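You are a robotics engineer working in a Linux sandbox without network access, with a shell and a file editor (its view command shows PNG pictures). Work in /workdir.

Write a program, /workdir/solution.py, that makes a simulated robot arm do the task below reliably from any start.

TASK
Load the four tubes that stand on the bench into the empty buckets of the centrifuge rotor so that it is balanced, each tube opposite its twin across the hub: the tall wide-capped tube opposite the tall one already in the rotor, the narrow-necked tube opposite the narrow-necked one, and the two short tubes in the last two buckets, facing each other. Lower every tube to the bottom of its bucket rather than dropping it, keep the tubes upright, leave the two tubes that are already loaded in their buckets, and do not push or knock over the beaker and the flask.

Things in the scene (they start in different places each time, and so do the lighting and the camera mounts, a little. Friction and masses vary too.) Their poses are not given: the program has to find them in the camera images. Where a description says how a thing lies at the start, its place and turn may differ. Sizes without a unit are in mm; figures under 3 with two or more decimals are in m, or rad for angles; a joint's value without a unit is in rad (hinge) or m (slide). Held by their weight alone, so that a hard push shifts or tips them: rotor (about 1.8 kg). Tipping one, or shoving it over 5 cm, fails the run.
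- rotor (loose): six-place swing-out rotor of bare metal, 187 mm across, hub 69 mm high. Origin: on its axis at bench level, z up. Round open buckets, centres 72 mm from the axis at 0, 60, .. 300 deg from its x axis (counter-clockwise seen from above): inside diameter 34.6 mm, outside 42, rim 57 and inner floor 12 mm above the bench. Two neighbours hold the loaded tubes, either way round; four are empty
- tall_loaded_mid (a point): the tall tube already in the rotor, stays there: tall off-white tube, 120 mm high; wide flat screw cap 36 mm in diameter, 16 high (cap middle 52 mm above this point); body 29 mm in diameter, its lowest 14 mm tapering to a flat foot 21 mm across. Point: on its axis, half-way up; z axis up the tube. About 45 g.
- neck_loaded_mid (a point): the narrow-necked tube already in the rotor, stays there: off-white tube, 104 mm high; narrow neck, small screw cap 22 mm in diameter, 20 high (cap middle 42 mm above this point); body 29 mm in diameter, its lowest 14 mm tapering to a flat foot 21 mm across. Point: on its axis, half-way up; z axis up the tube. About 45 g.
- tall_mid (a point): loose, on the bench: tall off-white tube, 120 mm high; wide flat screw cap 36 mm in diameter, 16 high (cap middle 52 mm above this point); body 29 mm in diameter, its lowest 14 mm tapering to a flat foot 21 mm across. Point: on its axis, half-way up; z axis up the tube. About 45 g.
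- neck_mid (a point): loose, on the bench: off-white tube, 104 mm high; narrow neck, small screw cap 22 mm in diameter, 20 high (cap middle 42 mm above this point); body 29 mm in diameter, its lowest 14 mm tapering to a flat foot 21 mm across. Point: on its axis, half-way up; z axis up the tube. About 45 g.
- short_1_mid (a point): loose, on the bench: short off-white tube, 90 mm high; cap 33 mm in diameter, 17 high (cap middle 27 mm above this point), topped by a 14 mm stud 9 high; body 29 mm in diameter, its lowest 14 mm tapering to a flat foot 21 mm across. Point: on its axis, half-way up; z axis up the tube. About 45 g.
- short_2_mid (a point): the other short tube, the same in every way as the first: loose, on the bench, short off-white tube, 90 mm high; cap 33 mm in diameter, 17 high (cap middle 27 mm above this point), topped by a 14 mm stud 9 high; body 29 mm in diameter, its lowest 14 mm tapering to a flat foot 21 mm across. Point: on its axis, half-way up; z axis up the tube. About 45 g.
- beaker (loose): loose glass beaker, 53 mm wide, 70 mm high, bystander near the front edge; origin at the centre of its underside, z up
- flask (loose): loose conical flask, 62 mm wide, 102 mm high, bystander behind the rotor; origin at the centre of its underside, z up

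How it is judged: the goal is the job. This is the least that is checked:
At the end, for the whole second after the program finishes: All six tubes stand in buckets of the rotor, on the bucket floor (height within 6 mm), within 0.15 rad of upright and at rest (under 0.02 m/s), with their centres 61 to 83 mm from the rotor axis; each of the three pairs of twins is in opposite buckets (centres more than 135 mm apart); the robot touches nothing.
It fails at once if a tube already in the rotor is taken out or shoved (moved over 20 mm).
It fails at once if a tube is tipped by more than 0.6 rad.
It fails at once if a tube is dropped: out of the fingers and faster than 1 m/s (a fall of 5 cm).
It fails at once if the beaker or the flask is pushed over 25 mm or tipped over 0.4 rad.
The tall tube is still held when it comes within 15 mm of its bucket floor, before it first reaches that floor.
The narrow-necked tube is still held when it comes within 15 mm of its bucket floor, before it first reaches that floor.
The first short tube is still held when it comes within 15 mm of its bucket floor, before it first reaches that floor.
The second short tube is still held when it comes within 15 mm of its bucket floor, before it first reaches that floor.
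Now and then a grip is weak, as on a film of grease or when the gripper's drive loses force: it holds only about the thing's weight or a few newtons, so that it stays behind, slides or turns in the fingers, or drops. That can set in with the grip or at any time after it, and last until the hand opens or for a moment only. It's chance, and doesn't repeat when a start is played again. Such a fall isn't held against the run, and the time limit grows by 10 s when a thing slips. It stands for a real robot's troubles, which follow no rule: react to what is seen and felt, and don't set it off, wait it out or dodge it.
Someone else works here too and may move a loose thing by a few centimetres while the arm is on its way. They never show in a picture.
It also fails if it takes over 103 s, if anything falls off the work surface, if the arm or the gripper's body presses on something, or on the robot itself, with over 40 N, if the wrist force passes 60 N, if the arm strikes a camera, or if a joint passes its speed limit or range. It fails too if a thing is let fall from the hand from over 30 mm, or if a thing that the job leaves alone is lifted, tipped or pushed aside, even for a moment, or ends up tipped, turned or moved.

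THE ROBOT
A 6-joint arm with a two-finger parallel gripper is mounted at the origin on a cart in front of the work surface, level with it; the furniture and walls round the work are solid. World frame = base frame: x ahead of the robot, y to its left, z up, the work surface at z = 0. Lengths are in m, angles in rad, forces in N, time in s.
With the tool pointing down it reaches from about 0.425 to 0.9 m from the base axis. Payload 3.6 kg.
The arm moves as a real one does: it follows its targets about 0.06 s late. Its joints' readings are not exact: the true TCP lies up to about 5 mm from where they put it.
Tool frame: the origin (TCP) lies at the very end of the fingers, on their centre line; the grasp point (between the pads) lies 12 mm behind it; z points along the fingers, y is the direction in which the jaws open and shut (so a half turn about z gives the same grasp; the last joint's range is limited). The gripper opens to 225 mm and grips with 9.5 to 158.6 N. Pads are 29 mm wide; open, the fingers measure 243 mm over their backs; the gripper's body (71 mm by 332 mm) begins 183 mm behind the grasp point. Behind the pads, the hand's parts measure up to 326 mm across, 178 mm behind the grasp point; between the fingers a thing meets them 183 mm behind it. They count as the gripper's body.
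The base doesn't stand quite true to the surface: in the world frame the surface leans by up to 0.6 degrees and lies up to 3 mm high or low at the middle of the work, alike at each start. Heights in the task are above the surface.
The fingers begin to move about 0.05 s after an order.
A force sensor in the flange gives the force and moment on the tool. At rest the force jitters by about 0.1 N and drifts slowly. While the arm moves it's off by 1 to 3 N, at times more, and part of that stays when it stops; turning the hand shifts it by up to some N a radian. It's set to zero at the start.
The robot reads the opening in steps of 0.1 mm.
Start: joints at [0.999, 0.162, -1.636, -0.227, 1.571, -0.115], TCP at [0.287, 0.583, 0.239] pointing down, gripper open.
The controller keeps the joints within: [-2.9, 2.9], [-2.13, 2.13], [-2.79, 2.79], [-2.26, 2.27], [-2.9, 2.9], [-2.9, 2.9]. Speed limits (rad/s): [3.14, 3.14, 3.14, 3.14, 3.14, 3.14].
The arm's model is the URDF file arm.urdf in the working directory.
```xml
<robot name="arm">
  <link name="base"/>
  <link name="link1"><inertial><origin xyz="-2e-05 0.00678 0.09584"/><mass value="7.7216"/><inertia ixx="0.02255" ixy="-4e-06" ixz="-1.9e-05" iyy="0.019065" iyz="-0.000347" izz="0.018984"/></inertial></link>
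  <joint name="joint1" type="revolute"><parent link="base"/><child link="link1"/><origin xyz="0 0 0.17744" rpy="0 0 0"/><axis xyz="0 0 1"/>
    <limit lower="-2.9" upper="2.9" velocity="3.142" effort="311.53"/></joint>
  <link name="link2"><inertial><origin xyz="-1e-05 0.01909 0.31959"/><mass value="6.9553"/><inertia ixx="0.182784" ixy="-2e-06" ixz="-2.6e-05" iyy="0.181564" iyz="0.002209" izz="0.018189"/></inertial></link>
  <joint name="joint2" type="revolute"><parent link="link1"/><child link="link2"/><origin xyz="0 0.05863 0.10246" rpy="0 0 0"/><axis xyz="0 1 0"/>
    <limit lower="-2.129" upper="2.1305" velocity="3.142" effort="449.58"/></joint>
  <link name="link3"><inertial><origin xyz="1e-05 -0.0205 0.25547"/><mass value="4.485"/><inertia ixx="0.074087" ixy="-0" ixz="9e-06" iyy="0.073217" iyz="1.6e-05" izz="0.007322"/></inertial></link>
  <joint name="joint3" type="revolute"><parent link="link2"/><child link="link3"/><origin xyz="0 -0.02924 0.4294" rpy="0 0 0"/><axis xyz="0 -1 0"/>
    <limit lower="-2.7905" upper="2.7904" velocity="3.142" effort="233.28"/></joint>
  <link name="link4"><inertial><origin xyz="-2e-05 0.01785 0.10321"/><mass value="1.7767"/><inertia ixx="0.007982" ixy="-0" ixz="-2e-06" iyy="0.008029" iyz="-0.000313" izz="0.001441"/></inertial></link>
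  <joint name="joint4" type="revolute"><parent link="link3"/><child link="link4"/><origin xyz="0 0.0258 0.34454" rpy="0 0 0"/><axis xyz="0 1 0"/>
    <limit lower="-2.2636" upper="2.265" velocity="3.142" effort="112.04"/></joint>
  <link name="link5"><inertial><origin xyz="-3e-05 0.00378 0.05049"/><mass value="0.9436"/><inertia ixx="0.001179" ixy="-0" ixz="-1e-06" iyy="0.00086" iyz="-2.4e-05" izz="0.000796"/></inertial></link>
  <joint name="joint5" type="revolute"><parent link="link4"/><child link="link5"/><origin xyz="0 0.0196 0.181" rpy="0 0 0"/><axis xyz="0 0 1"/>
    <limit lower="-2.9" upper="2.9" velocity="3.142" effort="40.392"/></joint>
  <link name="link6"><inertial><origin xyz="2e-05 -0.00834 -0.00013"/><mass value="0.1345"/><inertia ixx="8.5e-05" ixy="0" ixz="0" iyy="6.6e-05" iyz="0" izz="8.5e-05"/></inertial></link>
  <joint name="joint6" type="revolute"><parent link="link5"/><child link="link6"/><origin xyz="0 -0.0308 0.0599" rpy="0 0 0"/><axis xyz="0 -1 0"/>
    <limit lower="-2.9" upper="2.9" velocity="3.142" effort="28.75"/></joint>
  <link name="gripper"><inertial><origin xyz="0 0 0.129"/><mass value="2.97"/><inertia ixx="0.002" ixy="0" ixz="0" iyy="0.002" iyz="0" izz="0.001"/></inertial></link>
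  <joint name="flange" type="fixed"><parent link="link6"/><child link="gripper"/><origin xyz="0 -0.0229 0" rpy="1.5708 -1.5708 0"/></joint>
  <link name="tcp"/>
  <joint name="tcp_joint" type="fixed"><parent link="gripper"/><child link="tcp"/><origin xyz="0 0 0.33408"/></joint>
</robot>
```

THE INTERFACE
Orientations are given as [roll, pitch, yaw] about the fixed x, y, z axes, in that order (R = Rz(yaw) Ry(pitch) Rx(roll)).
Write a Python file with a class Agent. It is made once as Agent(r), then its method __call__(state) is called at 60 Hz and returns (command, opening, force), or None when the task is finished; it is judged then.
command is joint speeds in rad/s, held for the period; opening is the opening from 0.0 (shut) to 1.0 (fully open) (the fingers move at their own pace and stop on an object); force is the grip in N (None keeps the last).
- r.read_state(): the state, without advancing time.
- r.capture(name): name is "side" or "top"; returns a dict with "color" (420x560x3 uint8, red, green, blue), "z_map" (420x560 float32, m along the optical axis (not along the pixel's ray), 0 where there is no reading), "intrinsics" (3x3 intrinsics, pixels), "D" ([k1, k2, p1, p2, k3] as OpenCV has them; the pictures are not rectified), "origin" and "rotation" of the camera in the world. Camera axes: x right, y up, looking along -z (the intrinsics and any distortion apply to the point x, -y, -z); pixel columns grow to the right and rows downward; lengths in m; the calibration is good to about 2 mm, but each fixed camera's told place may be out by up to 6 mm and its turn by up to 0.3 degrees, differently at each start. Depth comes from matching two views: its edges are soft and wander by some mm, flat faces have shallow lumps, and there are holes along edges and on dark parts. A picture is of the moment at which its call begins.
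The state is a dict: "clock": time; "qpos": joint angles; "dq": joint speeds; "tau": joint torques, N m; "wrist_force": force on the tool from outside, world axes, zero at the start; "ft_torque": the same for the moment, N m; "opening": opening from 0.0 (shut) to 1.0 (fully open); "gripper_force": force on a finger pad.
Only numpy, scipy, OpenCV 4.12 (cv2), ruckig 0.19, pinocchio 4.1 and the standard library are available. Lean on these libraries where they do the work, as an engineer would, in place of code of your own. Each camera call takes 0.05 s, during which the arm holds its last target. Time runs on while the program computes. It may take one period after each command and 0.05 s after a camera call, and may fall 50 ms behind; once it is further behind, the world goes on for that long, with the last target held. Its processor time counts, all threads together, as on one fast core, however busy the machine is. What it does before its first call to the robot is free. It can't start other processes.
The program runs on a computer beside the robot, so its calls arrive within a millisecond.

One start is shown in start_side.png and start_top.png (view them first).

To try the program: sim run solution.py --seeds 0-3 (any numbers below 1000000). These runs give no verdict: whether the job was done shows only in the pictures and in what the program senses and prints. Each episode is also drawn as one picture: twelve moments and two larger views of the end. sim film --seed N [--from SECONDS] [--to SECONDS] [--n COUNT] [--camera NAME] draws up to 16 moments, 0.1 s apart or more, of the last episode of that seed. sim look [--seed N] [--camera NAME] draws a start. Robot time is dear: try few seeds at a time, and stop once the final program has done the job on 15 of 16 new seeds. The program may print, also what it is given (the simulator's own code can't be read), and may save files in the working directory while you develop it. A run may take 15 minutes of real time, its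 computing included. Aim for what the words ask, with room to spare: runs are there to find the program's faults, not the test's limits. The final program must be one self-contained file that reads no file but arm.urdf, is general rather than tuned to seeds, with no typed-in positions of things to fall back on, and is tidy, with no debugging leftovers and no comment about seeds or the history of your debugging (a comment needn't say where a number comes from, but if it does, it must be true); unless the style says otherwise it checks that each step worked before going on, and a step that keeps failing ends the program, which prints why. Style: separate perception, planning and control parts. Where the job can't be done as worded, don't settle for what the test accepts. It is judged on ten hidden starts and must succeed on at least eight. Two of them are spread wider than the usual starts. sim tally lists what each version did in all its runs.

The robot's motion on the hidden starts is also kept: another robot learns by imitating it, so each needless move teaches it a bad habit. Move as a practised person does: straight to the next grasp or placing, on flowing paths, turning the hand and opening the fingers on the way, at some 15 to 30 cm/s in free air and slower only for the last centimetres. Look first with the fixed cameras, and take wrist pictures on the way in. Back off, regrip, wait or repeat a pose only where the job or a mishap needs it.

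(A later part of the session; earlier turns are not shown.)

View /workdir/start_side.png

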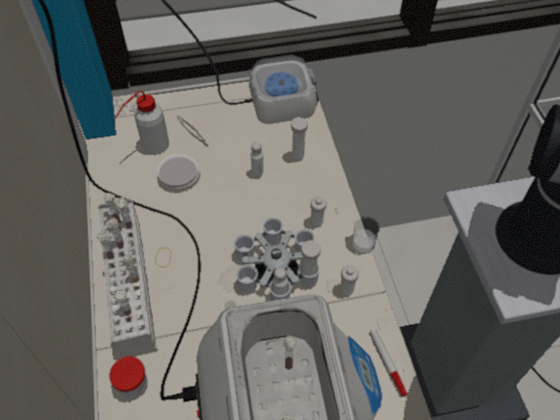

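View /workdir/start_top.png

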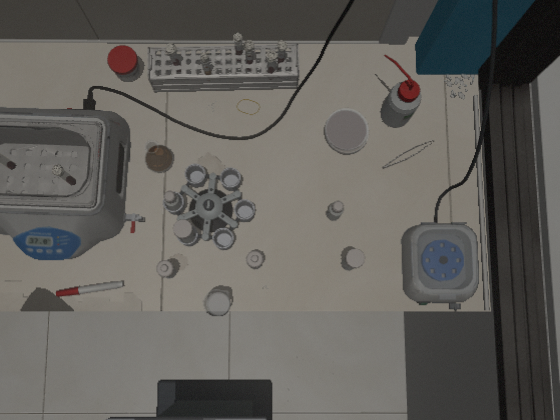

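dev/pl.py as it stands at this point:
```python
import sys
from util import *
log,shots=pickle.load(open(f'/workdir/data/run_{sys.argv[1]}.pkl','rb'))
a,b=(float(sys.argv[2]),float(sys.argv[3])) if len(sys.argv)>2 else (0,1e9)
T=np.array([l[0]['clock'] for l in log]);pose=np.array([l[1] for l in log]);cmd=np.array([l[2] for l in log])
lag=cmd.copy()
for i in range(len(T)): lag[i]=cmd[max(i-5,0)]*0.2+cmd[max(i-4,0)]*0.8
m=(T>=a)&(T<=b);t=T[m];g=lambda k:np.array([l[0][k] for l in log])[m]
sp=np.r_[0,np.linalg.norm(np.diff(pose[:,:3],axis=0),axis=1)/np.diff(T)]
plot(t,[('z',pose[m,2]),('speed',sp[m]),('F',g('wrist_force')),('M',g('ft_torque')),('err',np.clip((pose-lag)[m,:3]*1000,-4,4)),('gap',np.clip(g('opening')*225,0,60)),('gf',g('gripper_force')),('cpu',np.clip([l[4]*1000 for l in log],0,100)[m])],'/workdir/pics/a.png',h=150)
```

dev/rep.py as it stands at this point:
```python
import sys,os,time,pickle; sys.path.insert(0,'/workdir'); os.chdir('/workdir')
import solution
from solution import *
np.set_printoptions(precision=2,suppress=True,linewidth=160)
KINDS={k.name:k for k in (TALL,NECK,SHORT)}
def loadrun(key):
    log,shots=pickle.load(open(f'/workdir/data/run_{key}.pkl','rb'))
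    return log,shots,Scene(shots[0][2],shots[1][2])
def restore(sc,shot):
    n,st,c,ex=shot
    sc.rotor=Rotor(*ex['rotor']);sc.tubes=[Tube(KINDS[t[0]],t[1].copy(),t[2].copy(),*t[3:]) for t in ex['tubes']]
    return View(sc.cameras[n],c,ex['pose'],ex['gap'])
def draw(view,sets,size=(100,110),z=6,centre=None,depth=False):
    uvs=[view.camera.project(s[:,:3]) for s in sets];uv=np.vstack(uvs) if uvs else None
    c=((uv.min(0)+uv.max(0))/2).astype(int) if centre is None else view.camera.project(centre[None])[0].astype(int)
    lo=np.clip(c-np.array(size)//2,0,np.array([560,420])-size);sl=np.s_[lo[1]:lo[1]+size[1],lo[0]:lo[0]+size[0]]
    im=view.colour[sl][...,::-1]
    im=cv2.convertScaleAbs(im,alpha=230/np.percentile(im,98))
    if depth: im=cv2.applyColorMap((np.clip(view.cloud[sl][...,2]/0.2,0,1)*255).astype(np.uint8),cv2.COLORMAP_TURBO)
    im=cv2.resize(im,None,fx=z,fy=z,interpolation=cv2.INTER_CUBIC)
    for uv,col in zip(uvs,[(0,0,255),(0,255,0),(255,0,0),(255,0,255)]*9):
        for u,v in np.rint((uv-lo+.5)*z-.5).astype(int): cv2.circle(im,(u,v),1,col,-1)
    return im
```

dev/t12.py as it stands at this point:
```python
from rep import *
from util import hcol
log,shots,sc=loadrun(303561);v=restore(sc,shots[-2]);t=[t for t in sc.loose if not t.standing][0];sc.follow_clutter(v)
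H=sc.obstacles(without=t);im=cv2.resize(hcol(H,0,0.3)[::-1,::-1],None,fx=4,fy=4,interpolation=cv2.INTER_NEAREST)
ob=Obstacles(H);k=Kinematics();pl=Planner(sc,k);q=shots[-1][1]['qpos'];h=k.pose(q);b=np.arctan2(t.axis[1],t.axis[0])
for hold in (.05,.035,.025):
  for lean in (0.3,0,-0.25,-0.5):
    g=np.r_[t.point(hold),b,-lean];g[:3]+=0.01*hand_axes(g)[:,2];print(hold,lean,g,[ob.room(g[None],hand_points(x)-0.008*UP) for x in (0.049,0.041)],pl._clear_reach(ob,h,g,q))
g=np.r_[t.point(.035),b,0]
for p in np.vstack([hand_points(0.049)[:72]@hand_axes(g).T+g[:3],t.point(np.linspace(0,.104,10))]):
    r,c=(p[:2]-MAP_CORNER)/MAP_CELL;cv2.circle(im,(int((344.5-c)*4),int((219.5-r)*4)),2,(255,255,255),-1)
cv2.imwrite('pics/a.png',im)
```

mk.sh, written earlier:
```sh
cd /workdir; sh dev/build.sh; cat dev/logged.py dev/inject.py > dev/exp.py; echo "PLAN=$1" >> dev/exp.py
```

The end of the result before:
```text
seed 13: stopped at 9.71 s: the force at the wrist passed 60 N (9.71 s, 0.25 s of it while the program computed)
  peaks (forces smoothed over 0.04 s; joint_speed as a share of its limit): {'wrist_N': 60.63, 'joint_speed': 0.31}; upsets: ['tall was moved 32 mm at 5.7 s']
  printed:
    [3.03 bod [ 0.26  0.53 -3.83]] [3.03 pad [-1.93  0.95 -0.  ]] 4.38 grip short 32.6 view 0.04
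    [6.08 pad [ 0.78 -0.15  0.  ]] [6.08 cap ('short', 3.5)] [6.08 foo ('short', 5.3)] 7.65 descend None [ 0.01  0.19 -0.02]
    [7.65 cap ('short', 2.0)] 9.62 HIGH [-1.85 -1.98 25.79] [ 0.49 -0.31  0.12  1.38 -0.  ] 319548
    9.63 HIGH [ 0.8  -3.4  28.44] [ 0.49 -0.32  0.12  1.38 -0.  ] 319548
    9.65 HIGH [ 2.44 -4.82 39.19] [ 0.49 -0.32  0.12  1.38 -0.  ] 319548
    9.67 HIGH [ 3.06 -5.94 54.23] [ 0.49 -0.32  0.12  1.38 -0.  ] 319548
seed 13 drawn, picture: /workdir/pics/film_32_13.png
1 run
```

```bash
cd /workdir/dev && python3 pl.py 319548 4 10; cat > t12.py <<'E'
from rep import *
log,shots,sc=loadrun(319548)
print([(t.kind.name,t.foot*1000) for t in sc.tubes],sc.rotor)
for l in log:
    if 7.0<l[0]['clock']<7.7 or 5.6<l[0]['clock']<5.75: print(round(l[0]['clock'],2),l[0]['wrist_force'],l[0]['ft_torque'],l[1][:3]*1000,round(l[0]['opening']*225,1))
cv2.imwrite('pics/b.png',np.hstack([s[2]['color'][...,::-1] for s in shots[3:5]]))
E
python3 t12.py
```

View /workdir/pics/a.png

View /workdir/pics/b.png

```text
[('tall', array([ 667.81, -144.03,   12.  ])), ('narrow-necked', array([ 608.19, -184.4 ,   12.  ])), ('tall', array([ 534.17, -259.93,    0.  ])), ('narrow-necked', array([ 439.96, -245.59,    0.  ])), ('short', array([422.55,   9.47,   0.  ])), ('short', array([ 489.2 , -314.57,    0.  ]))] Rotor(centre=array([ 0.6 , -0.11,  0.  ]), angle=np.float64(0.5951134388107859))
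5.62 [-0.5   1.29  1.52] [-0.  0. -0.] [587.06 -46.43 167.39] 32.7
5.63 [-1.08  1.38  0.41] [0.01 0.   0.  ] [591.14 -47.83 167.33] 32.7
5.65 [-0.91  0.74 -0.26] [ 0.02 -0.01  0.01] [595.22 -49.2  167.19] 32.7
5.67 [ 0.01 -0.2   0.36] [-0.03  0.01  0.02] [599.3  -50.61 166.96] 32.7
5.68 [-0.46  0.11 -0.12] [-0.    0.01  0.02] [603.39 -51.93 166.63] 32.7
5.7 [ 0.24  0.47 -0.15] [0.04 0.04 0.01] [607.49 -53.23 166.19] 32.7
5.72 [1.08 0.17 0.81] [ 0.02 -0.07  0.01] [611.58 -54.55 165.67] 32.7
5.73 [ 1.1  -0.57  0.71] [-0.   -0.07  0.  ] [615.6  -55.92 165.05] 32.7
7.02 [ 1.46 -0.82 -0.35] [-0.02  0.    0.03] [662.58 -72.33  75.66] 32.7
7.03 [ 1.49 -1.28 -0.35] [-0.03 -0.01  0.03] [662.59 -72.33  74.97] 32.7
7.05 [ 1.6  -1.48 -0.23] [-0.02  0.    0.04] [662.59 -72.33  74.35] 32.7
7.07 [ 1.23 -0.88 -0.49] [-0.    0.    0.05] [662.6  -72.34  73.83] 32.7
7.08 [ 1.32 -0.26 -0.68] [-0.    0.01  0.04] [662.63 -72.34  73.38] 32.7
7.1 [ 1.3  -0.16 -0.9 ] [-0.    0.    0.03] [662.66 -72.33  72.98] 32.7
7.12 [ 1.21 -0.25 -0.4 ] [-0.   -0.01  0.04] [662.69 -72.35  72.65] 32.7
7.13 [ 1.24 -0.64 -0.16] [-0.1   0.01  0.04] [662.71 -72.31  72.34] 32.7
7.15 [ 1.48 -0.2   0.22] [-0.05  0.    0.04] [662.75 -72.22  72.07] 32.7
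7.17 [1.15 0.3  0.23] [ 0.05 -0.01  0.04] [662.79 -72.06  71.82] 32.7
7.18 [ 1.32 -0.23 -0.09] [ 0.04 -0.01  0.03] [662.82 -71.96  71.57] 32.7
7.2 [ 1.19 -0.13  0.31] [ 0.05 -0.01  0.04] [662.82 -71.93  71.32] 32.7
7.22 [ 0.95 -0.29  0.12] [-0.02  0.    0.02] [662.83 -71.92  71.09] 32.7
7.23 [ 1.15 -0.01  0.16] [-0.01 -0.    0.03] [662.83 -71.91  70.85] 32.7
7.25 [ 0.45 -0.17  0.94] [0.01 0.01 0.04] [662.82 -71.91  70.6 ] 32.7
7.27 [ 0.42 -0.49  1.89] [0.02 0.13 0.04] [662.83 -71.92  70.38] 32.7
7.28 [ 0.67 -0.19  1.89] [0.04 0.11 0.02] [662.85 -71.92  70.16] 32.7
7.3 [0.69 0.02 2.37] [0.02 0.12 0.03] [662.87 -71.92  69.95] 32.7
7.32 [ 0.47 -0.42  1.91] [0.02 0.1  0.02] [662.87 -71.94  69.71] 32.6
7.33 [ 0.68 -0.5   2.09] [0.02 0.09 0.03] [662.85 -71.92  69.43] 32.6
7.35 [ 0.62 -0.49  2.02] [0.01 0.08 0.02] [662.82 -71.91  69.15] 32.6
7.37 [ 0.52 -0.22  2.04] [0.01 0.08 0.03] [662.79 -71.9   68.88] 32.6
7.38 [ 0.94 -0.61  2.15] [0.01 0.08 0.03] [662.76 -71.89  68.6 ] 32.6
7.4 [ 0.65 -0.19  2.19] [0.01 0.07 0.03] [662.74 -71.88  68.33] 32.6
7.42 [ 0.55 -0.4   1.9 ] [0.02 0.06 0.03] [662.74 -71.88  68.08] 32.6
7.43 [ 0.18 -0.21  1.63] [0.01 0.06 0.02] [662.72 -71.89  67.82] 32.6
7.45 [ 0.53 -0.17  1.94] [-0.    0.06  0.03] [662.71 -71.87  67.59] 32.6
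7.47 [ 0.58 -0.23  2.2 ] [0.   0.05 0.04] [662.7  -71.87  67.35] 32.6
7.48 [ 0.94 -0.02  2.11] [0.   0.06 0.03] [662.7  -71.86  67.15] 32.6
7.5 [0.98 0.05 2.15] [0.   0.05 0.03] [662.67 -71.87  66.94] 32.6
7.52 [ 0.84 -0.07  1.89] [-0.    0.05  0.03] [662.67 -71.86  66.76] 32.6
7.53 [ 0.59 -0.41  2.22] [0.   0.05 0.03] [662.68 -71.86  66.62] 32.6
7.55 [ 0.93 -0.26  2.06] [-0.    0.07  0.03] [662.67 -71.85  66.48] 32.6
7.57 [ 0.53 -0.13  1.94] [0.01 0.06 0.03] [662.68 -71.85  66.37] 32.6
7.58 [ 0.73 -0.47  1.88] [-0.    0.07  0.02] [662.69 -71.85  66.29] 32.6
7.6 [ 0.76 -0.36  2.12] [0.   0.07 0.02] [662.69 -71.85  66.22] 32.6
7.62 [ 0.69 -0.52  1.96] [0.01 0.07 0.03] [662.7  -71.86  66.18] 32.6
7.63 [0.6  0.01 1.99] [0.01 0.08 0.03] [662.7  -71.86  66.14] 32.6
7.65 [ 0.8  -0.14  2.05] [0.   0.07 0.03] [662.71 -71.86  66.11] 32.6
```

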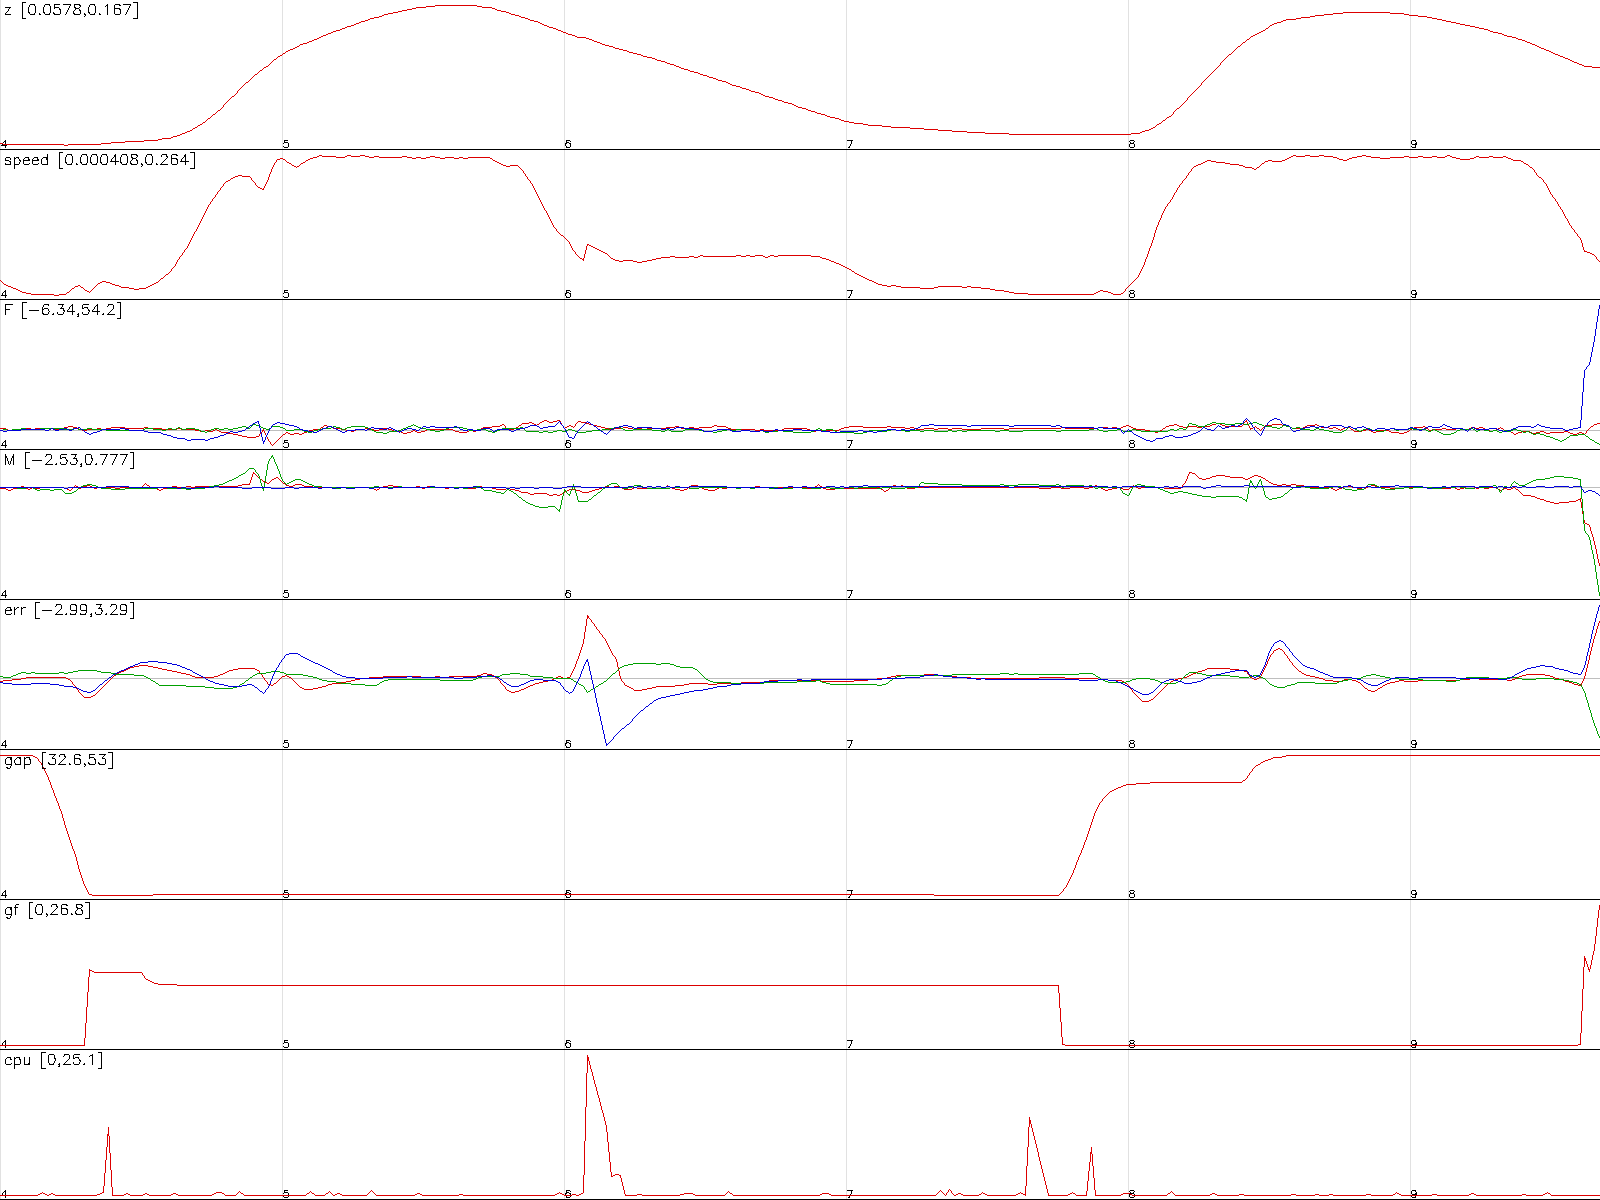

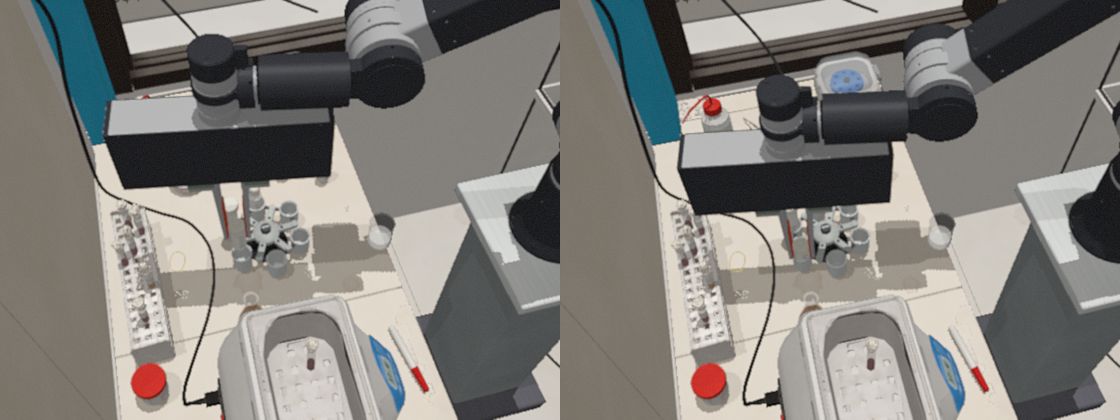

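```bash
cd /workdir && cat dev/p1_head.py dev/p2_perc.py
```

```bash
cd /workdir && cat dev/p3_plan.py
```

```bash
cd /workdir && cat dev/p4_ctrl.py
```

```bash
cd /workdir && cat dev/logger.py dev/ed.py dev/rep.py dev/mk.sh; ls dev data pics; sim tally
```

```text
"""Load four tubes into a centrifuge rotor so that each faces its twin.

Perception finds things roughly in depth and then exactly by their edges in colour. It works in
a bench frame (the base frame, levelled to the bench) and measures where the hand really is in it.
Planning chooses buckets, order, grasps and routes. Control follows the routes, feels for contact
and checks every step.

A hand pose is [x, y, z, yaw, tilt]: the TCP, the turn about the vertical, and the lean of the
fingers about the jaw axis, which is always level. Lengths are in m, angles in rad.
"""
import itertools
from collections import Counter, deque
from dataclasses import dataclass, field
from functools import partial

import cv2
import numpy as np
import pinocchio as pin
from scipy.spatial.transform import Rotation

cv2.setNumThreads(1)

DT = 1 / 60
X, Y, UP = np.eye(3)

# Rotor
BUCKET_ORBIT, BUCKET_INNER, BUCKET_OUTER = 0.072, 0.0173, 0.021
RIM_HEIGHT, FLOOR_HEIGHT = 0.057, 0.012
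ROTOR_RADIUS, HUB_HEIGHT = 0.0935, 0.069
PITCH = np.pi / 3

# Hand
STROKE = 0.225
PAD_HALF_WIDTH, PAD_LENGTH, PAD_THICKNESS = 0.0145, 0.102, 0.002
FINGER_THICKNESS = 0.011
BODY_HALF_WIDTH, BODY_HALF_LENGTH = 0.0355, 0.166
BODY_START, BODY_END = 0.190, 0.334

BODY_RADIUS = 0.0145


@dataclass(frozen=True)
class Kind:
    """A kind of tube. Heights are measured from its foot."""
    name: str
    profile: tuple      # (height, radius) corners of its outline
    cap_radius: float
    cap_bottom: float
    cap_top: float
    hold: float         # height of the fingertips when it is held by the cap

    @property
    def height(self):
        return self.profile[-1][0]

    @property
    def cap_middle(self):
        return (self.cap_bottom + self.cap_top) / 2

    def radius(self, height):
        return np.interp(height, *zip(*self.profile), left=0, right=0)


FOOT = ((0, 0.0105), (0.014, BODY_RADIUS))
TALL = Kind("tall", FOOT + ((0.104, BODY_RADIUS), (0.104, 0.018), (0.120, 0.018)),
            0.018, 0.104, 0.120, 0.092)
NECK = Kind("narrow-necked", FOOT + ((0.072, BODY_RADIUS), (0.080, 0.009), (0.084, 0.009),
                                     (0.084, 0.011), (0.104, 0.011)),
            0.011, 0.084, 0.104, 0.080)
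SHORT = Kind("short", FOOT + ((0.064, BODY_RADIUS), (0.064, 0.0165), (0.081, 0.0165),
                              (0.081, 0.007), (0.090, 0.007)),
             0.0165, 0.064, 0.081, 0.059)


@dataclass(eq=False)
class Tube:
    kind: Kind
    foot: np.ndarray
    axis: np.ndarray = field(default_factory=UP.copy)
    bucket: int | None = None
    held: bool = False
    touched: bool = False    # the hand may have shifted it a little since it was last measured
    lost: bool = False

    @property
    def standing(self):
        return self.axis[2] > 0.95

    def point(self, height):
        return self.foot + np.multiply.outer(height, self.axis)


@dataclass
class Rotor:
    centre: np.ndarray
    angle: float

    def bucket(self, index, height=FLOOR_HEIGHT):
        return self.centre + BUCKET_ORBIT * heading(self.angle + index * PITCH) + height * UP


class Failure(Exception):
    """The job cannot go on."""


def unit(v):
    return v / np.linalg.norm(v, axis=-1, keepdims=True)


def heading(angle):
    return np.stack([np.cos(angle), np.sin(angle), np.zeros_like(angle)], -1)


def wrap(angle, period):
    return (angle + period / 2) % period - period / 2


def grid(xs, ys, zs):
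    return np.array(list(itertools.product(xs, ys, zs)))


def hand_axes(pose):
    """The tool's x, y and z axes as columns, for one pose or an array of poses."""
    ahead, tilt = heading(pose[..., 3]), pose[..., 4, None]
    return np.stack([np.cos(tilt) * ahead + np.sin(tilt) * UP, np.cross(ahead, UP),
                     np.sin(tilt) * ahead - np.cos(tilt) * UP], -1)


# ------------------------------------------------------------------------------------ perception

MAP_CORNER, MAP_CELL, MAP_SHAPE = np.array([0.30, -0.63]), 0.003, (220, 345)
MAP_X, MAP_Y = MAP_CORNER[:, None, None] + MAP_CELL * np.indices(MAP_SHAPE)
WORK_LOW, WORK_HIGH = np.array([0.36, -0.46]), np.array([0.80, 0.13])
WORK_MIDDLE = np.append((WORK_LOW + WORK_HIGH) / 2, 0)
WORK_AREA = ((MAP_X > WORK_LOW[0]) & (MAP_X < WORK_HIGH[0])
             & (MAP_Y > WORK_LOW[1]) & (MAP_Y < WORK_HIGH[1]))
SEARCH_AREA = MAP_X < WORK_HIGH[0]    # the bench in front of the rack at its back
ROUNDING = 0.0007     # rounded edges make things look this much smaller
WALL_BLUR = 0.0034    # soft depth edges make a tube's wall look this much further off
RIM_SHINE = 0.0013    # the bright ring of a bucket's rim looks this much higher than the rim
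CAP_SEEN, CAP_FOUND = 0.35, 0.5       # least match of a cap where it is expected, and elsewhere
ROTOR_SEEN, EDGE_SEEN = 0.34, 3.5     # least match of the rotor, and least strength of an outline
MOVED = 0.002         # a bucket seen further than this from its place has been moved
CLEAR_VIEW = 0.6      # the hand hides its fingers when it is turned further from a camera
POINT, TANGENT, INWARDS, EITHER_WAY = slice(0, 3), slice(3, 6), slice(6, 9), 9    # an outline's columns


def cells_near(point, radius):
    return (MAP_Y[0] - point[1]) ** 2 < radius ** 2 - (MAP_X[:, :1] - point[0]) ** 2


def cell_position(cell):
    return np.array([MAP_X[cell], MAP_Y[cell], 0.0])


def height_map(points):
    """The highest point over each map cell; NaN where there is none."""
    rows, cols = np.rint((points[:, :2] - MAP_CORNER) / MAP_CELL).astype(int).T
    inside = (rows >= 0) & (rows < MAP_SHAPE[0]) & (cols >= 0) & (cols < MAP_SHAPE[1])
    heights = np.full(MAP_SHAPE[0] * MAP_SHAPE[1], -np.inf, np.float32)
    np.maximum.at(heights, (rows * MAP_SHAPE[1] + cols)[inside], points[inside, 2])
    return np.where(np.isinf(heights), np.nan, heights).reshape(MAP_SHAPE)


def square(size):
    return np.ones((size, size), np.uint8)


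class Camera:
    """A fixed camera, with its pose in the bench frame."""

    def __init__(self, shot):
        self.matrix, self.distortion = np.array(shot["intrinsics"]), np.array(shot["D"], float)
        self.axes = Rotation.from_euler("xyz", shot["rotation"]).as_matrix() * [1, -1, -1]
        self.origin = np.array(shot["origin"], float)
        rows, cols = shot["z_map"].shape
        pixels = np.dstack(np.meshgrid(np.arange(cols), np.arange(rows))).astype(np.float32)
        flat = cv2.undistortPoints(pixels.reshape(-1, 1, 2), self.matrix, self.distortion)
        self.rays = np.dstack([flat.reshape(rows, cols, 2), np.ones((rows, cols), np.float32)])
        self.lean = self._level(shot["z_map"])

    def _level(self, depth):
        """Move the camera so that the bench it sees is z = 0; return the bench's lean."""
        points = self.cloud(depth)[depth > 0]
        points = points[np.all((points[:, :2] > WORK_LOW) & (points[:, :2] < WORK_HIGH), 1)]
        design = np.c_[points[:, :2] - WORK_MIDDLE[:2], np.ones(len(points))]
        plane = np.zeros(3)
        for band in (0.025, 0.012, 0.008, 0.007):
            near = np.abs(design @ plane - points[:, 2]) < band
            plane = np.linalg.lstsq(design[near], points[near, 2], rcond=None)[0]
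        lean = np.array([plane[1], -plane[0], 0])
        self.move(-lean, WORK_MIDDLE + plane[2] * UP, WORK_MIDDLE)
        return lean

    def move(self, turn, source, target):
        """Turn the camera about the point source, then shift source to target."""
        rotation = Rotation.from_rotvec(turn).as_matrix()
        self.axes = rotation @ self.axes
        self.origin = rotation @ (self.origin - source) + target

    def cloud(self, depth):
        return cv2.transform(self.rays * depth[..., None], np.c_[self.axes, self.origin])

    def depth(self, points):
        return (points - self.origin) @ self.axes[:, 2]

    def project(self, points):
        local = (points - self.origin) @ self.axes
        flat = local[..., :2] / local[..., 2:]
        flat *= 1 + self.distortion[0] * np.sum(flat ** 2, -1, keepdims=True)
        return flat * np.diag(self.matrix)[:2] + self.matrix[:2, 2]


class View:
    """One picture. Where the hand's pose is given, the robot is left out of the height maps."""
    ZOOM = 3

    def __init__(self, camera, shot, hand=None, gap=0.0):
        self.camera, self.colour = camera, shot["color"]
        self.depth = cv2.medianBlur(shot["z_map"], 3)
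        self.cloud = camera.cloud(self.depth)
        self.scenery = self.depth > 0
        if hand is not None:
            self.scenery &= ~self._robot_mask(hand, gap)
        self.heights = height_map(self.cloud[self.scenery])

    def _robot_mask(self, hand, gap):
        mask = ((self.cloud[..., 2] > 0.3) & (self.depth > 0)).astype(np.uint8)
        boxes = [((-BODY_HALF_WIDTH, BODY_HALF_WIDTH), (-BODY_HALF_LENGTH, BODY_HALF_LENGTH),
                  (-BODY_END, -BODY_START + 0.015))]
        boxes += [((-PAD_HALF_WIDTH, PAD_HALF_WIDTH), (side * gap / 2, side * (gap / 2 + FINGER_THICKNESS)),
                   (-BODY_START, 0)) for side in (-1, 1)]
        for box in boxes:
            corners = np.array(list(itertools.product(*box))) @ hand_axes(hand).T + hand[:3]
            cv2.fillConvexPoly(mask, cv2.convexHull(np.rint(self.camera.project(corners)).astype(np.int32)), 1)
        return cv2.dilate(mask, square(7)) > 0

    def solid_heights(self):
        """The height map without the false points that soft depth edges hang in the air."""
        step = cv2.morphologyEx(self.depth, cv2.MORPH_GRADIENT, square(3))
        return height_map(self.cloud[self.scenery & (step < 0.02)])

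    def depth_error(self, points):
        """How far the surface seen lies behind each point; NaN where there is no reading."""
        pixels = self.camera.project(points).astype(np.float32)
        seen = cv2.remap(self.depth, pixels[None], None, cv2.INTER_NEAREST)[0]
        return np.where(seen > 0, seen - self.camera.depth(points), np.nan)

    def fit_outline(self, outline, motions, spans):
        """Move an outline onto the picture's edges.

        motions(points) gives the points' displacement per unit of each parameter, and spans each
        parameter's range. Returns the parameters and the edges' mean strength, in percent
        of the surrounding brightness per pixel.
        """
        outline = outline[~(self.depth_error(outline[:, POINT]) < -0.035)]
        if len(outline) < 12:
            return np.zeros(len(spans)), 0.0
        points = outline[:, POINT]
        along, inward = (self.camera.project(points + 1e-3 * outline[:, part]) - self.camera.project(points)
                         for part in (TANGENT, INWARDS))
        normals = unit(along[:, ::-1] * [1, -1])
        normals = (normals * np.sign(np.sum(normals * inward, 1, keepdims=True))).astype(np.float32)
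        reverse = -outline[:, EITHER_WAY].astype(np.float32)

        def gradient(patch):
            grey = cv2.GaussianBlur(cv2.cvtColor(patch, cv2.COLOR_RGB2GRAY), (0, 0), 0.3 * self.ZOOM)
            grey *= 100 / grey.mean()
            return np.dstack([cv2.Sobel(grey, -1, *order, scale=self.ZOOM / 8) for order in ((1, 0), (0, 1))])

        def strength(samples):
            rise = samples[..., 0] * normals[:, 0] + samples[..., 1] * normals[:, 1]
            contrast = np.maximum(rise, reverse * rise)
            return np.mean(100 * contrast / (contrast + 100), 1)

        return self._search(points, motions, spans, gradient, strength)

    def fit_red(self, points, weights, motions, spans):
        """Move a weighted set of points onto what is red. Returns the parameters and the redness."""
        def redness(patch):
            return np.maximum(patch[..., 0] - 1.2 * patch[..., 1], 0)

        return self._search(points, motions, spans, redness, lambda s: s @ weights / weights.sum())

    def _search(self, points, motions, spans, feature, score):
        """Coarse-to-fine search for the motion of the points that scores best in a feature image."""
        pixels = self.camera.project(points)
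        flow = np.array([self.camera.project(points + 1e-3 * m) - pixels for m in motions(points)]) / 1e-3
        reach = np.abs(flow).max((1, 2))
        margin = reach @ np.abs(spans).max(1) + 4
        size = self.depth.shape[::-1]
        low = np.clip(pixels.min(0) - margin, 0, np.subtract(size, 2)).astype(int)
        high = np.clip(pixels.max(0) + margin, low + 2, size).astype(int)
        patch = self.colour[low[1]:high[1], low[0]:high[0]].astype(np.float32)
        image = feature(cv2.resize(patch, None, fx=self.ZOOM, fy=self.ZOOM, interpolation=cv2.INTER_CUBIC))
        pixels = ((pixels - low + 0.5) * self.ZOOM - 0.5).astype(np.float32)
        flow = (flow * self.ZOOM).reshape(len(spans), -1).astype(np.float32)
        steps = 0.7 / reach
        axes = [np.arange(a, b + step / 2, step) for (a, b), step in zip(spans, steps)]
        for _ in range(3):
            trials = np.stack(np.meshgrid(*axes), -1).reshape(-1, len(spans)).astype(np.float32)
            moved = pixels + (trials @ flow).reshape(len(trials), -1, 2)
            scores = score(cv2.remap(image, moved, None, cv2.INTER_LINEAR))
            best = trials[np.argmax(scores)].astype(float)
            steps = steps / 3
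            axes = best[:, None] + steps[:, None] * np.arange(-2, 3)
        return best, float(scores.max())


def edge(points, tangents, inwards, either_way=False):
    """Rows of an outline. The side marked inwards is the brighter one, unless it can be either."""
    columns = [np.broadcast_to(v, points.shape) for v in (points, tangents, inwards)]
    return np.column_stack(columns + [np.full(len(points), float(either_way))])


def circle(centre, radius, u=X, v=Y):
    """A round edge in the plane of u and v, brighter inside."""
    angles = np.linspace(0, 2 * np.pi, int(radius / 0.0004), endpoint=False)[:, None] + 0.01
    outwards = np.cos(angles) * u + np.sin(angles) * v
    return edge(centre + radius * outwards, np.cross(np.cross(u, v), outwards), -outwards)


def tube_outline(tube, camera):
    """The tube's edges that the camera sees."""
    kind = tube.kind
    sight = unit(camera.origin - tube.point(kind.height / 2))
    side = unit(np.cross(tube.axis, sight))
    front = np.cross(side, tube.axis)
    parts = []
    for height, radius in sorted({kind.profile[0], (kind.cap_top, kind.cap_radius), kind.profile[-1]}):
        ring = circle(tube.point(height), radius - ROUNDING, side, front)
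        # Only the near edge of a top is sure to be brighter inside: it has the tube's wall below it.
        ring[:, EITHER_WAY] = (ring[:, INWARDS] @ front > 0) | (height == 0) | (not tube.standing)
        parts.append(ring)
    heights = np.arange(0.002, kind.cap_top, 0.0025 / max(sight @ front, 0.1))
    for flank in (side, -side):
        points = tube.point(heights) + (kind.radius(heights)[:, None] - ROUNDING) * flank
        parts.append(edge(points, tube.axis, -flank, either_way=True))
    outline = np.vstack(parts)
    rays = outline[:, None, POINT] - tube.foot + np.arange(0.003, 0.12, 0.003)[:, None] * sight
< truncated lines 341-406 >
...or(view, rotor):
    """The rotor's pose from the edges of its bucket rims, and their strength."""
    centres = [rotor.bucket(i, RIM_HEIGHT + RIM_SHINE) for i in range(6)]
    inner, outer = (np.vstack([circle(centre, radius)[::2] for centre in centres])
                    for radius in (BUCKET_INNER, BUCKET_OUTER - ROUNDING))
    inner[:, INWARDS] *= -1
    (dx, dy, turn), strength = view.fit_outline(
        np.vstack([inner, outer]), lambda points: (X, Y, np.cross(UP, points - rotor.centre)),
        [(-0.006, 0.006), (-0.006, 0.006), (-0.06, 0.06)])
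    return Rotor(rotor.centre + [dx, dy, 0], rotor.angle + turn), strength


def side_on(camera, pose):
    """How far the hand is turned from showing the camera the gap between its fingers."""
    sight = camera.origin - pose[..., :3]
    return np.abs(wrap(pose[..., 3] - np.arctan2(sight[..., 1], sight[..., 0]), np.pi))


def body_error(view, hand):
    """Where the depth of the hand's body puts the hand, less where it is believed to be; or None.

    The body's long face and its top fix all but the direction along the jaws.
    """
    axes = hand_axes(hand)
    facing = np.sign((view.camera.origin - hand[:3]) @ axes[:, 0])
    x, y, z = ((view.cloud[::2, ::2].reshape(-1, 3) - hand[:3]) @ axes).T
    behind = x - facing * BODY_HALF_WIDTH
    on_face = (np.abs(behind) < 0.02) & (np.abs(y) < 0.13) & (np.abs(z + 0.27) < 0.035)
    if on_face.sum() < 100:
        return None
    across = np.median(behind[on_face])
    on_top = (np.abs(x - across) < 0.02) & (np.abs(np.abs(y) - 0.1) < 0.04) & (np.abs(z + BODY_END) < 0.02)
    return axes @ [across, 0, np.median(z[on_top]) + BODY_END if on_top.sum() > 50 else 0]


def pad_error(view, hand, gap):
    """Where the red pads put the hand along its jaws, less where it is believed to be; or None."""
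    axes = hand_axes(hand)
    eye = (view.camera.origin - hand[:3]) @ axes

    def face(xs, ys, area):
        points = grid(xs, ys, np.linspace(-PAD_LENGTH + 0.01, -0.035, 15))
        return points, np.full(len(points), area / len(points))

    faces = []
    for side in (-1, 1):
        faces.append(face([np.sign(eye[0]) * PAD_HALF_WIDTH], side * (gap / 2 + PAD_THICKNESS * np.array([0.25, 0.75])),
                          PAD_THICKNESS * abs(eye[0])))
        faces.append(face(PAD_HALF_WIDTH * np.linspace(-0.8, 0.8, 5), [side * gap / 2],
                          2 * PAD_HALF_WIDTH * (gap / 2 - side * eye[1])))
    points, weights = (np.concatenate(column) for column in zip(*faces))
    points, weights = points[weights > 0] @ axes.T + hand[:3], weights[weights > 0]
    if side_on(view.camera, hand) > CLEAR_VIEW or np.mean(view.depth_error(points) < -0.06) > 0.3:
        return None
    (shift,), redness = view.fit_red(points, weights, lambda _: [axes[:, 1]], [(-0.018, 0.018)])
    return shift * axes[:, 1] if redness > 4 else None


def cap_rise(view, tube):
    """How far the top of a nearly upright tube is seen above where it is believed to be; or None."""
    u, v = view.camera.project(tube.point(tube.kind.height)).astype(int)
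    points = view.cloud[max(v - 30, 0):v + 30, max(u - 20, 0):u + 20].reshape(-1, 3) - tube.foot
    along = points @ tube.axis
    on_top = (np.sum(points ** 2, 1) - along ** 2 < 0.008 ** 2) & (np.abs(along - tube.kind.height) < 0.055)
    if on_top.sum() < 5:
        return None
    return np.percentile(along[on_top], 75) - (tube.kind.cap_top + tube.kind.height) / 2


def foot_swing(view, tube, hand):
    """How far the held tube's foot has swung along the hand's x axis, from the depth of its wall."""
    sight = unit(view.camera.origin - tube.point(0.04))
    side = unit(np.cross(tube.axis, sight))
    front = np.cross(side, tube.axis)
    heights = np.arange(0.024, tube.kind.profile[2][0] - 0.012, 0.002)
    errors = [view.depth_error(tube.point(heights) + BODY_RADIUS * front + offset * side)
              for offset in np.linspace(-0.006, 0.006, 7)]
    nearer = WALL_BLUR - np.fmin.reduce(errors) * (sight @ front)
    seen = np.abs(nearer) < 0.025
    if seen.mean() < 0.6 or side_on(view.camera, hand) > CLEAR_VIEW:
        return 0.0
    lever = 1 - heights[seen] / tube.kind.cap_middle
    return lever @ nearer[seen] / (lever @ lever) / (front @ hand_axes(hand)[:, 0])


def fit_lying(views, kind, points):
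    """The best fit of a fallen tube to a blob of surface points: the tube and its edges' strength."""
    middle = points.mean(0)
    ahead = np.append(np.linalg.svd(points[:, :2] - middle[:2], full_matrices=False)[2][0], 0)
    aside = np.cross(UP, ahead)
    along, across = (points - middle) @ ahead, (points - middle) @ aside
    if not 0.5 * kind.height < np.ptp(along) < 1.3 * kind.height or along.std() < 1.4 * across.std():
        return None, 0.0
    ridge = (np.abs(across) < 0.005) & (np.abs(along) < 0.35 * np.ptp(along))
    slope, top = np.polyfit(along[ridge], points[ridge, 2], 1)
    middle[2] = top - BODY_RADIUS * np.hypot(1, slope)
    fits = []
    for sign in (1, -1):
        tube = Tube(kind, middle, sign * unit(ahead + slope * UP))
        if top < 0.04 and abs(slope) < 0.2:
            pitch = max(kind.cap_radius - BODY_RADIUS, 0) / (kind.cap_bottom - FOOT[1][0])
            tube = Tube(kind, middle * [1, 1, 0] + (BODY_RADIUS + 0.4 * kind.height * pitch) * UP,
                        unit(sign * ahead + pitch * UP))
        centre = tube.foot
        tube.foot = centre - tube.axis * kind.height / 2
        shifts, strengths = zip(*(view.fit_outline(
            tube_outline(tube, view.camera), lambda p: (tube.axis, aside, np.cross(UP, p - centre)),
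            [(-0.012, 0.012), (-0.005, 0.005), (-0.1, 0.1)]) for view in views))
        forward, sideways, turn = shifts[0]
        tube.axis = Rotation.from_rotvec(turn * UP).apply(tube.axis)
        tube.foot = centre + sideways * aside + (forward - kind.height / 2) * tube.axis
        fits.append((tube, sum(strengths)))
    return max(fits, key=lambda fit: fit[1])


class Scene:
    """The rotor, the tubes and all else that stands on the bench, kept up to date from pictures."""

    def __init__(self, top_shot, side_shot):
        self.cameras = {"top": Camera(top_shot), "side": Camera(side_shot)}
        self.lean = (self.cameras["top"].lean + self.cameras["side"].lean) / 2
        top, side = View(self.cameras["top"], top_shot), View(self.cameras["side"], side_shot)
        self.rotor = self._survey_rotor(top)
        self.tubes = []
        self._survey_loaded(top)
        self._survey_loose(top)
        self._register(side)
        above = View(self.cameras["top"], top_shot).solid_heights()
        aside = View(self.cameras["side"], side_shot).solid_heights()
        self.fixed = self._without_known(np.where(np.isnan(above), aside, above))
        self.clutter = self.fixed

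    @staticmethod
    def _survey_rotor(view):
        rotor, match = find_rotor(view, WORK_AREA)
        if match < ROTOR_SEEN:
            raise Failure("the rotor is not in sight")
        return refine_rotor(view, refine_rotor(view, rotor)[0])[0]

    def _survey_loaded(self, view):
        for kind in (TALL, NECK):
            bucket = self.bucket_with(view, kind)
            if bucket is None:
                raise Failure(f"no {kind.name} tube is seen in the rotor")
            self.tubes.append(Tube(kind, self.rotor.bucket(bucket), bucket=bucket))

    def _survey_loose(self, view):
        allowed = SEARCH_AREA & ~cells_near(self.rotor.centre, ROTOR_RADIUS - 0.005)
        for kind in (TALL, NECK, SHORT, SHORT):
            foot, score = best_cell(cap_scores(view.heights, kind), allowed)
            if score < CAP_SEEN:
                raise Failure(f"a {kind.name} tube is missing from the bench")
            self.tubes.append(Tube(kind, refine_tube(view, Tube(kind, foot))[0]))
            allowed = allowed & ~cells_near(foot, 0.028)

    def _register(self, side):
        """Bring both cameras to agree, half-way between them, and average what they see."""
        rotor = self._survey_rotor(side)
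        offset = rotor.centre - self.rotor.centre
        seen = {}
        for tube in self.loose:
            guess = Tube(tube.kind, tube.foot + offset)
            if best_cell(cap_scores(side.heights, tube.kind), cells_near(guess.foot, 0.008))[1] > CAP_FOUND:
                foot = refine_tube(side, guess)[0]
                if np.linalg.norm(foot - guess.foot) < 0.0045:
                    seen[tube] = foot
        from_top = np.array([self.rotor.centre] * 2 + [tube.foot for tube in seen])
        from_side = np.array([rotor.centre] * 2 + list(seen.values()))
        top_middle, side_middle = from_top.mean(0), from_side.mean(0)
        middle = (top_middle + side_middle) / 2
        spread = np.sum((from_top - top_middle) ** 2)
        turn = np.cross(from_top - top_middle, from_side - side_middle).sum(0) / (spread + 0.03) / 2
        self.cameras["top"].move(turn, top_middle, middle)
        self.cameras["side"].move(-turn, side_middle, middle)

        def merged(top_point, side_point=None):
            top_point = middle + Rotation.from_rotvec(turn).apply(top_point - top_middle)
            if side_point is None:
                return top_point
            return (top_point + middle + Rotation.from_rotvec(-turn).apply(side_point - side_middle)) / 2

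        for tube in self.loose:
            tube.foot = merged(tube.foot, seen.get(tube))
        self._set_rotor(Rotor(merged(self.rotor.centre, rotor.centre),
                              self.rotor.angle + wrap(rotor.angle - self.rotor.angle, PITCH) / 2))

    @property
    def loose(self):
        return [tube for tube in self.tubes if tube.bucket is None]

    @property
    def loaded(self):
        return [tube for tube in self.tubes if tube.bucket is not None]

    def _set_rotor(self, rotor):
        self.rotor = rotor
        for tube in self.loaded:
            tube.foot = rotor.bucket(tube.bucket)

    def _without_known(self, heights):
        heights = np.nan_to_num(heights)
        heights[cells_near(self.rotor.centre, ROTOR_RADIUS + 0.008)] = 0
        for tube in self.tubes:
            for height in np.linspace(0, tube.kind.height, 0 if tube.lost else 1 if tube.standing else 5):
                heights[cells_near(tube.point(height), 0.028)] = 0
        return cv2.morphologyEx(heights, cv2.MORPH_OPEN, square(2))

    def follow_tube(self, view, tube, reach=0.09):
        """Look for a loose tube standing at or near its last place. Returns whether it was seen."""
        scores = cap_scores(view.heights, tube.kind, tube.foot[2])
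        rough, score = best_cell(scores, cells_near(tube.foot, 0.012))
        if score > CAP_SEEN and np.linalg.norm((rough - tube.foot)[:2]) < 0.007:
            if not tube.touched:
                return True
        else:
            allowed = SEARCH_AREA & cells_near(tube.foot, reach) & (self.fixed < 0.04)
            allowed &= ~cells_near(self.rotor.centre, ROTOR_RADIUS - 0.015)
            for other in self.tubes:
                if other is not tube and not other.held and not other.lost:
                    allowed &= ~cells_near(other.foot, 0.025)
            rough, score = best_cell(scores, allowed)
            if score < CAP_FOUND:
                return False
        foot, strength = refine_tube(view, Tube(tube.kind, rough + tube.foot[2] * UP), 0.004)
        if strength < EDGE_SEEN:
            return False
        tube.foot, tube.axis, tube.touched, tube.lost = foot, UP.copy(), False, False
        return True

    @staticmethod
    def is_gone(view, tube):
        """Whether the camera sees through the place where the tube should be."""
        return np.mean(view.depth_error(tube.point(np.linspace(0.04, tube.kind.cap_top, 8))) > 0.01) > 0.5

    def bucket_with(self, view, kind):
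        """The bucket, believed empty, in which a tube of this kind is seen; or None."""
        scores = cap_scores(view.heights, kind, FLOOR_HEIGHT)
        taken = [tube.bucket for tube in self.loaded]
        fits = [0 if i in taken else best_cell(scores, cells_near(self.rotor.bucket(i), 0.009))[1] for i in range(6)]
        return int(np.argmax(fits)) if max(fits) > CAP_FOUND else None

    def find_fallen(self, views, tube):
        """Look for a lost tube lying anywhere in the first view. Returns whether it was seen."""
        heights = np.nan_to_num(views[0].heights)
        new = (heights > cv2.dilate(self.obstacles(clutter=self.fixed), square(5)) + 0.015) & (heights < 0.16)
        count, labels, stats, _ = cv2.connectedComponentsWithStats(
            cv2.morphologyEx(new.astype(np.uint8), cv2.MORPH_OPEN, square(3)))
        blobs = [labels == i for i in range(1, count) if 100 < stats[i, cv2.CC_STAT_AREA] < 800]
        fits = [fit_lying(views, tube.kind, np.c_[MAP_X[blob], MAP_Y[blob], heights[blob]]) for blob in blobs]
        fallen, strength = max(fits, key=lambda fit: fit[1], default=(None, 0.0))
        if strength < EDGE_SEEN:
            return False
        tube.foot, tube.axis = fallen.foot, fallen.axis
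        return True

    def follow_rotor(self, view):
        """Look whether the rotor has been moved, if enough of it is in sight."""
        old = self.rotor
        rough, match = find_rotor(view, cells_near(old.centre, 0.075))
        if match < ROTOR_SEEN:
            return
        rough.angle = old.angle + wrap(rough.angle - old.angle, PITCH)
        fits = [refine_rotor(view, old)]
        if np.linalg.norm(rough.centre - old.centre) > 0.008 or abs(rough.angle - old.angle) > 0.07:
            fits.append(refine_rotor(view, refine_rotor(view, rough)[0]))
        new = max(fits, key=lambda fit: fit[1])[0]
        if max(np.linalg.norm(new.bucket(i) - old.bucket(i)) for i in range(6)) > MOVED:
            self._set_rotor(new)

    def follow_clutter(self, view):
        self.clutter = np.maximum(self.fixed, self._without_known(view.solid_heights()))

    def obstacles(self, without=None, clutter=None):
        """Height map of everything on the bench, leaving out a held or lost tube and the one given."""
        heights = (self.clutter if clutter is None else clutter).copy()

        def stamp(centre, radius, height):
            cells = cells_near(centre, radius)
            heights[cells] = np.maximum(heights[cells], height)

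        stamp(self.rotor.centre, BUCKET_ORBIT + 0.006, RIM_HEIGHT)
        stamp(self.rotor.centre, 0.028, HUB_HEIGHT)
        for bucket in range(6):
            stamp(self.rotor.bucket(bucket), BUCKET_OUTER, RIM_HEIGHT)
        for tube in self.tubes:
            if tube.held or tube.lost or tube is without:
                continue
            radius = max(tube.kind.cap_radius, BODY_RADIUS)
            if tube.standing:
                stamp(tube.foot, radius, tube.foot[2] + tube.kind.height)
            else:
                for point in tube.point(np.linspace(0, tube.kind.height, 8)):
                    stamp(point, radius, point[2] + radius)
        return heights
```

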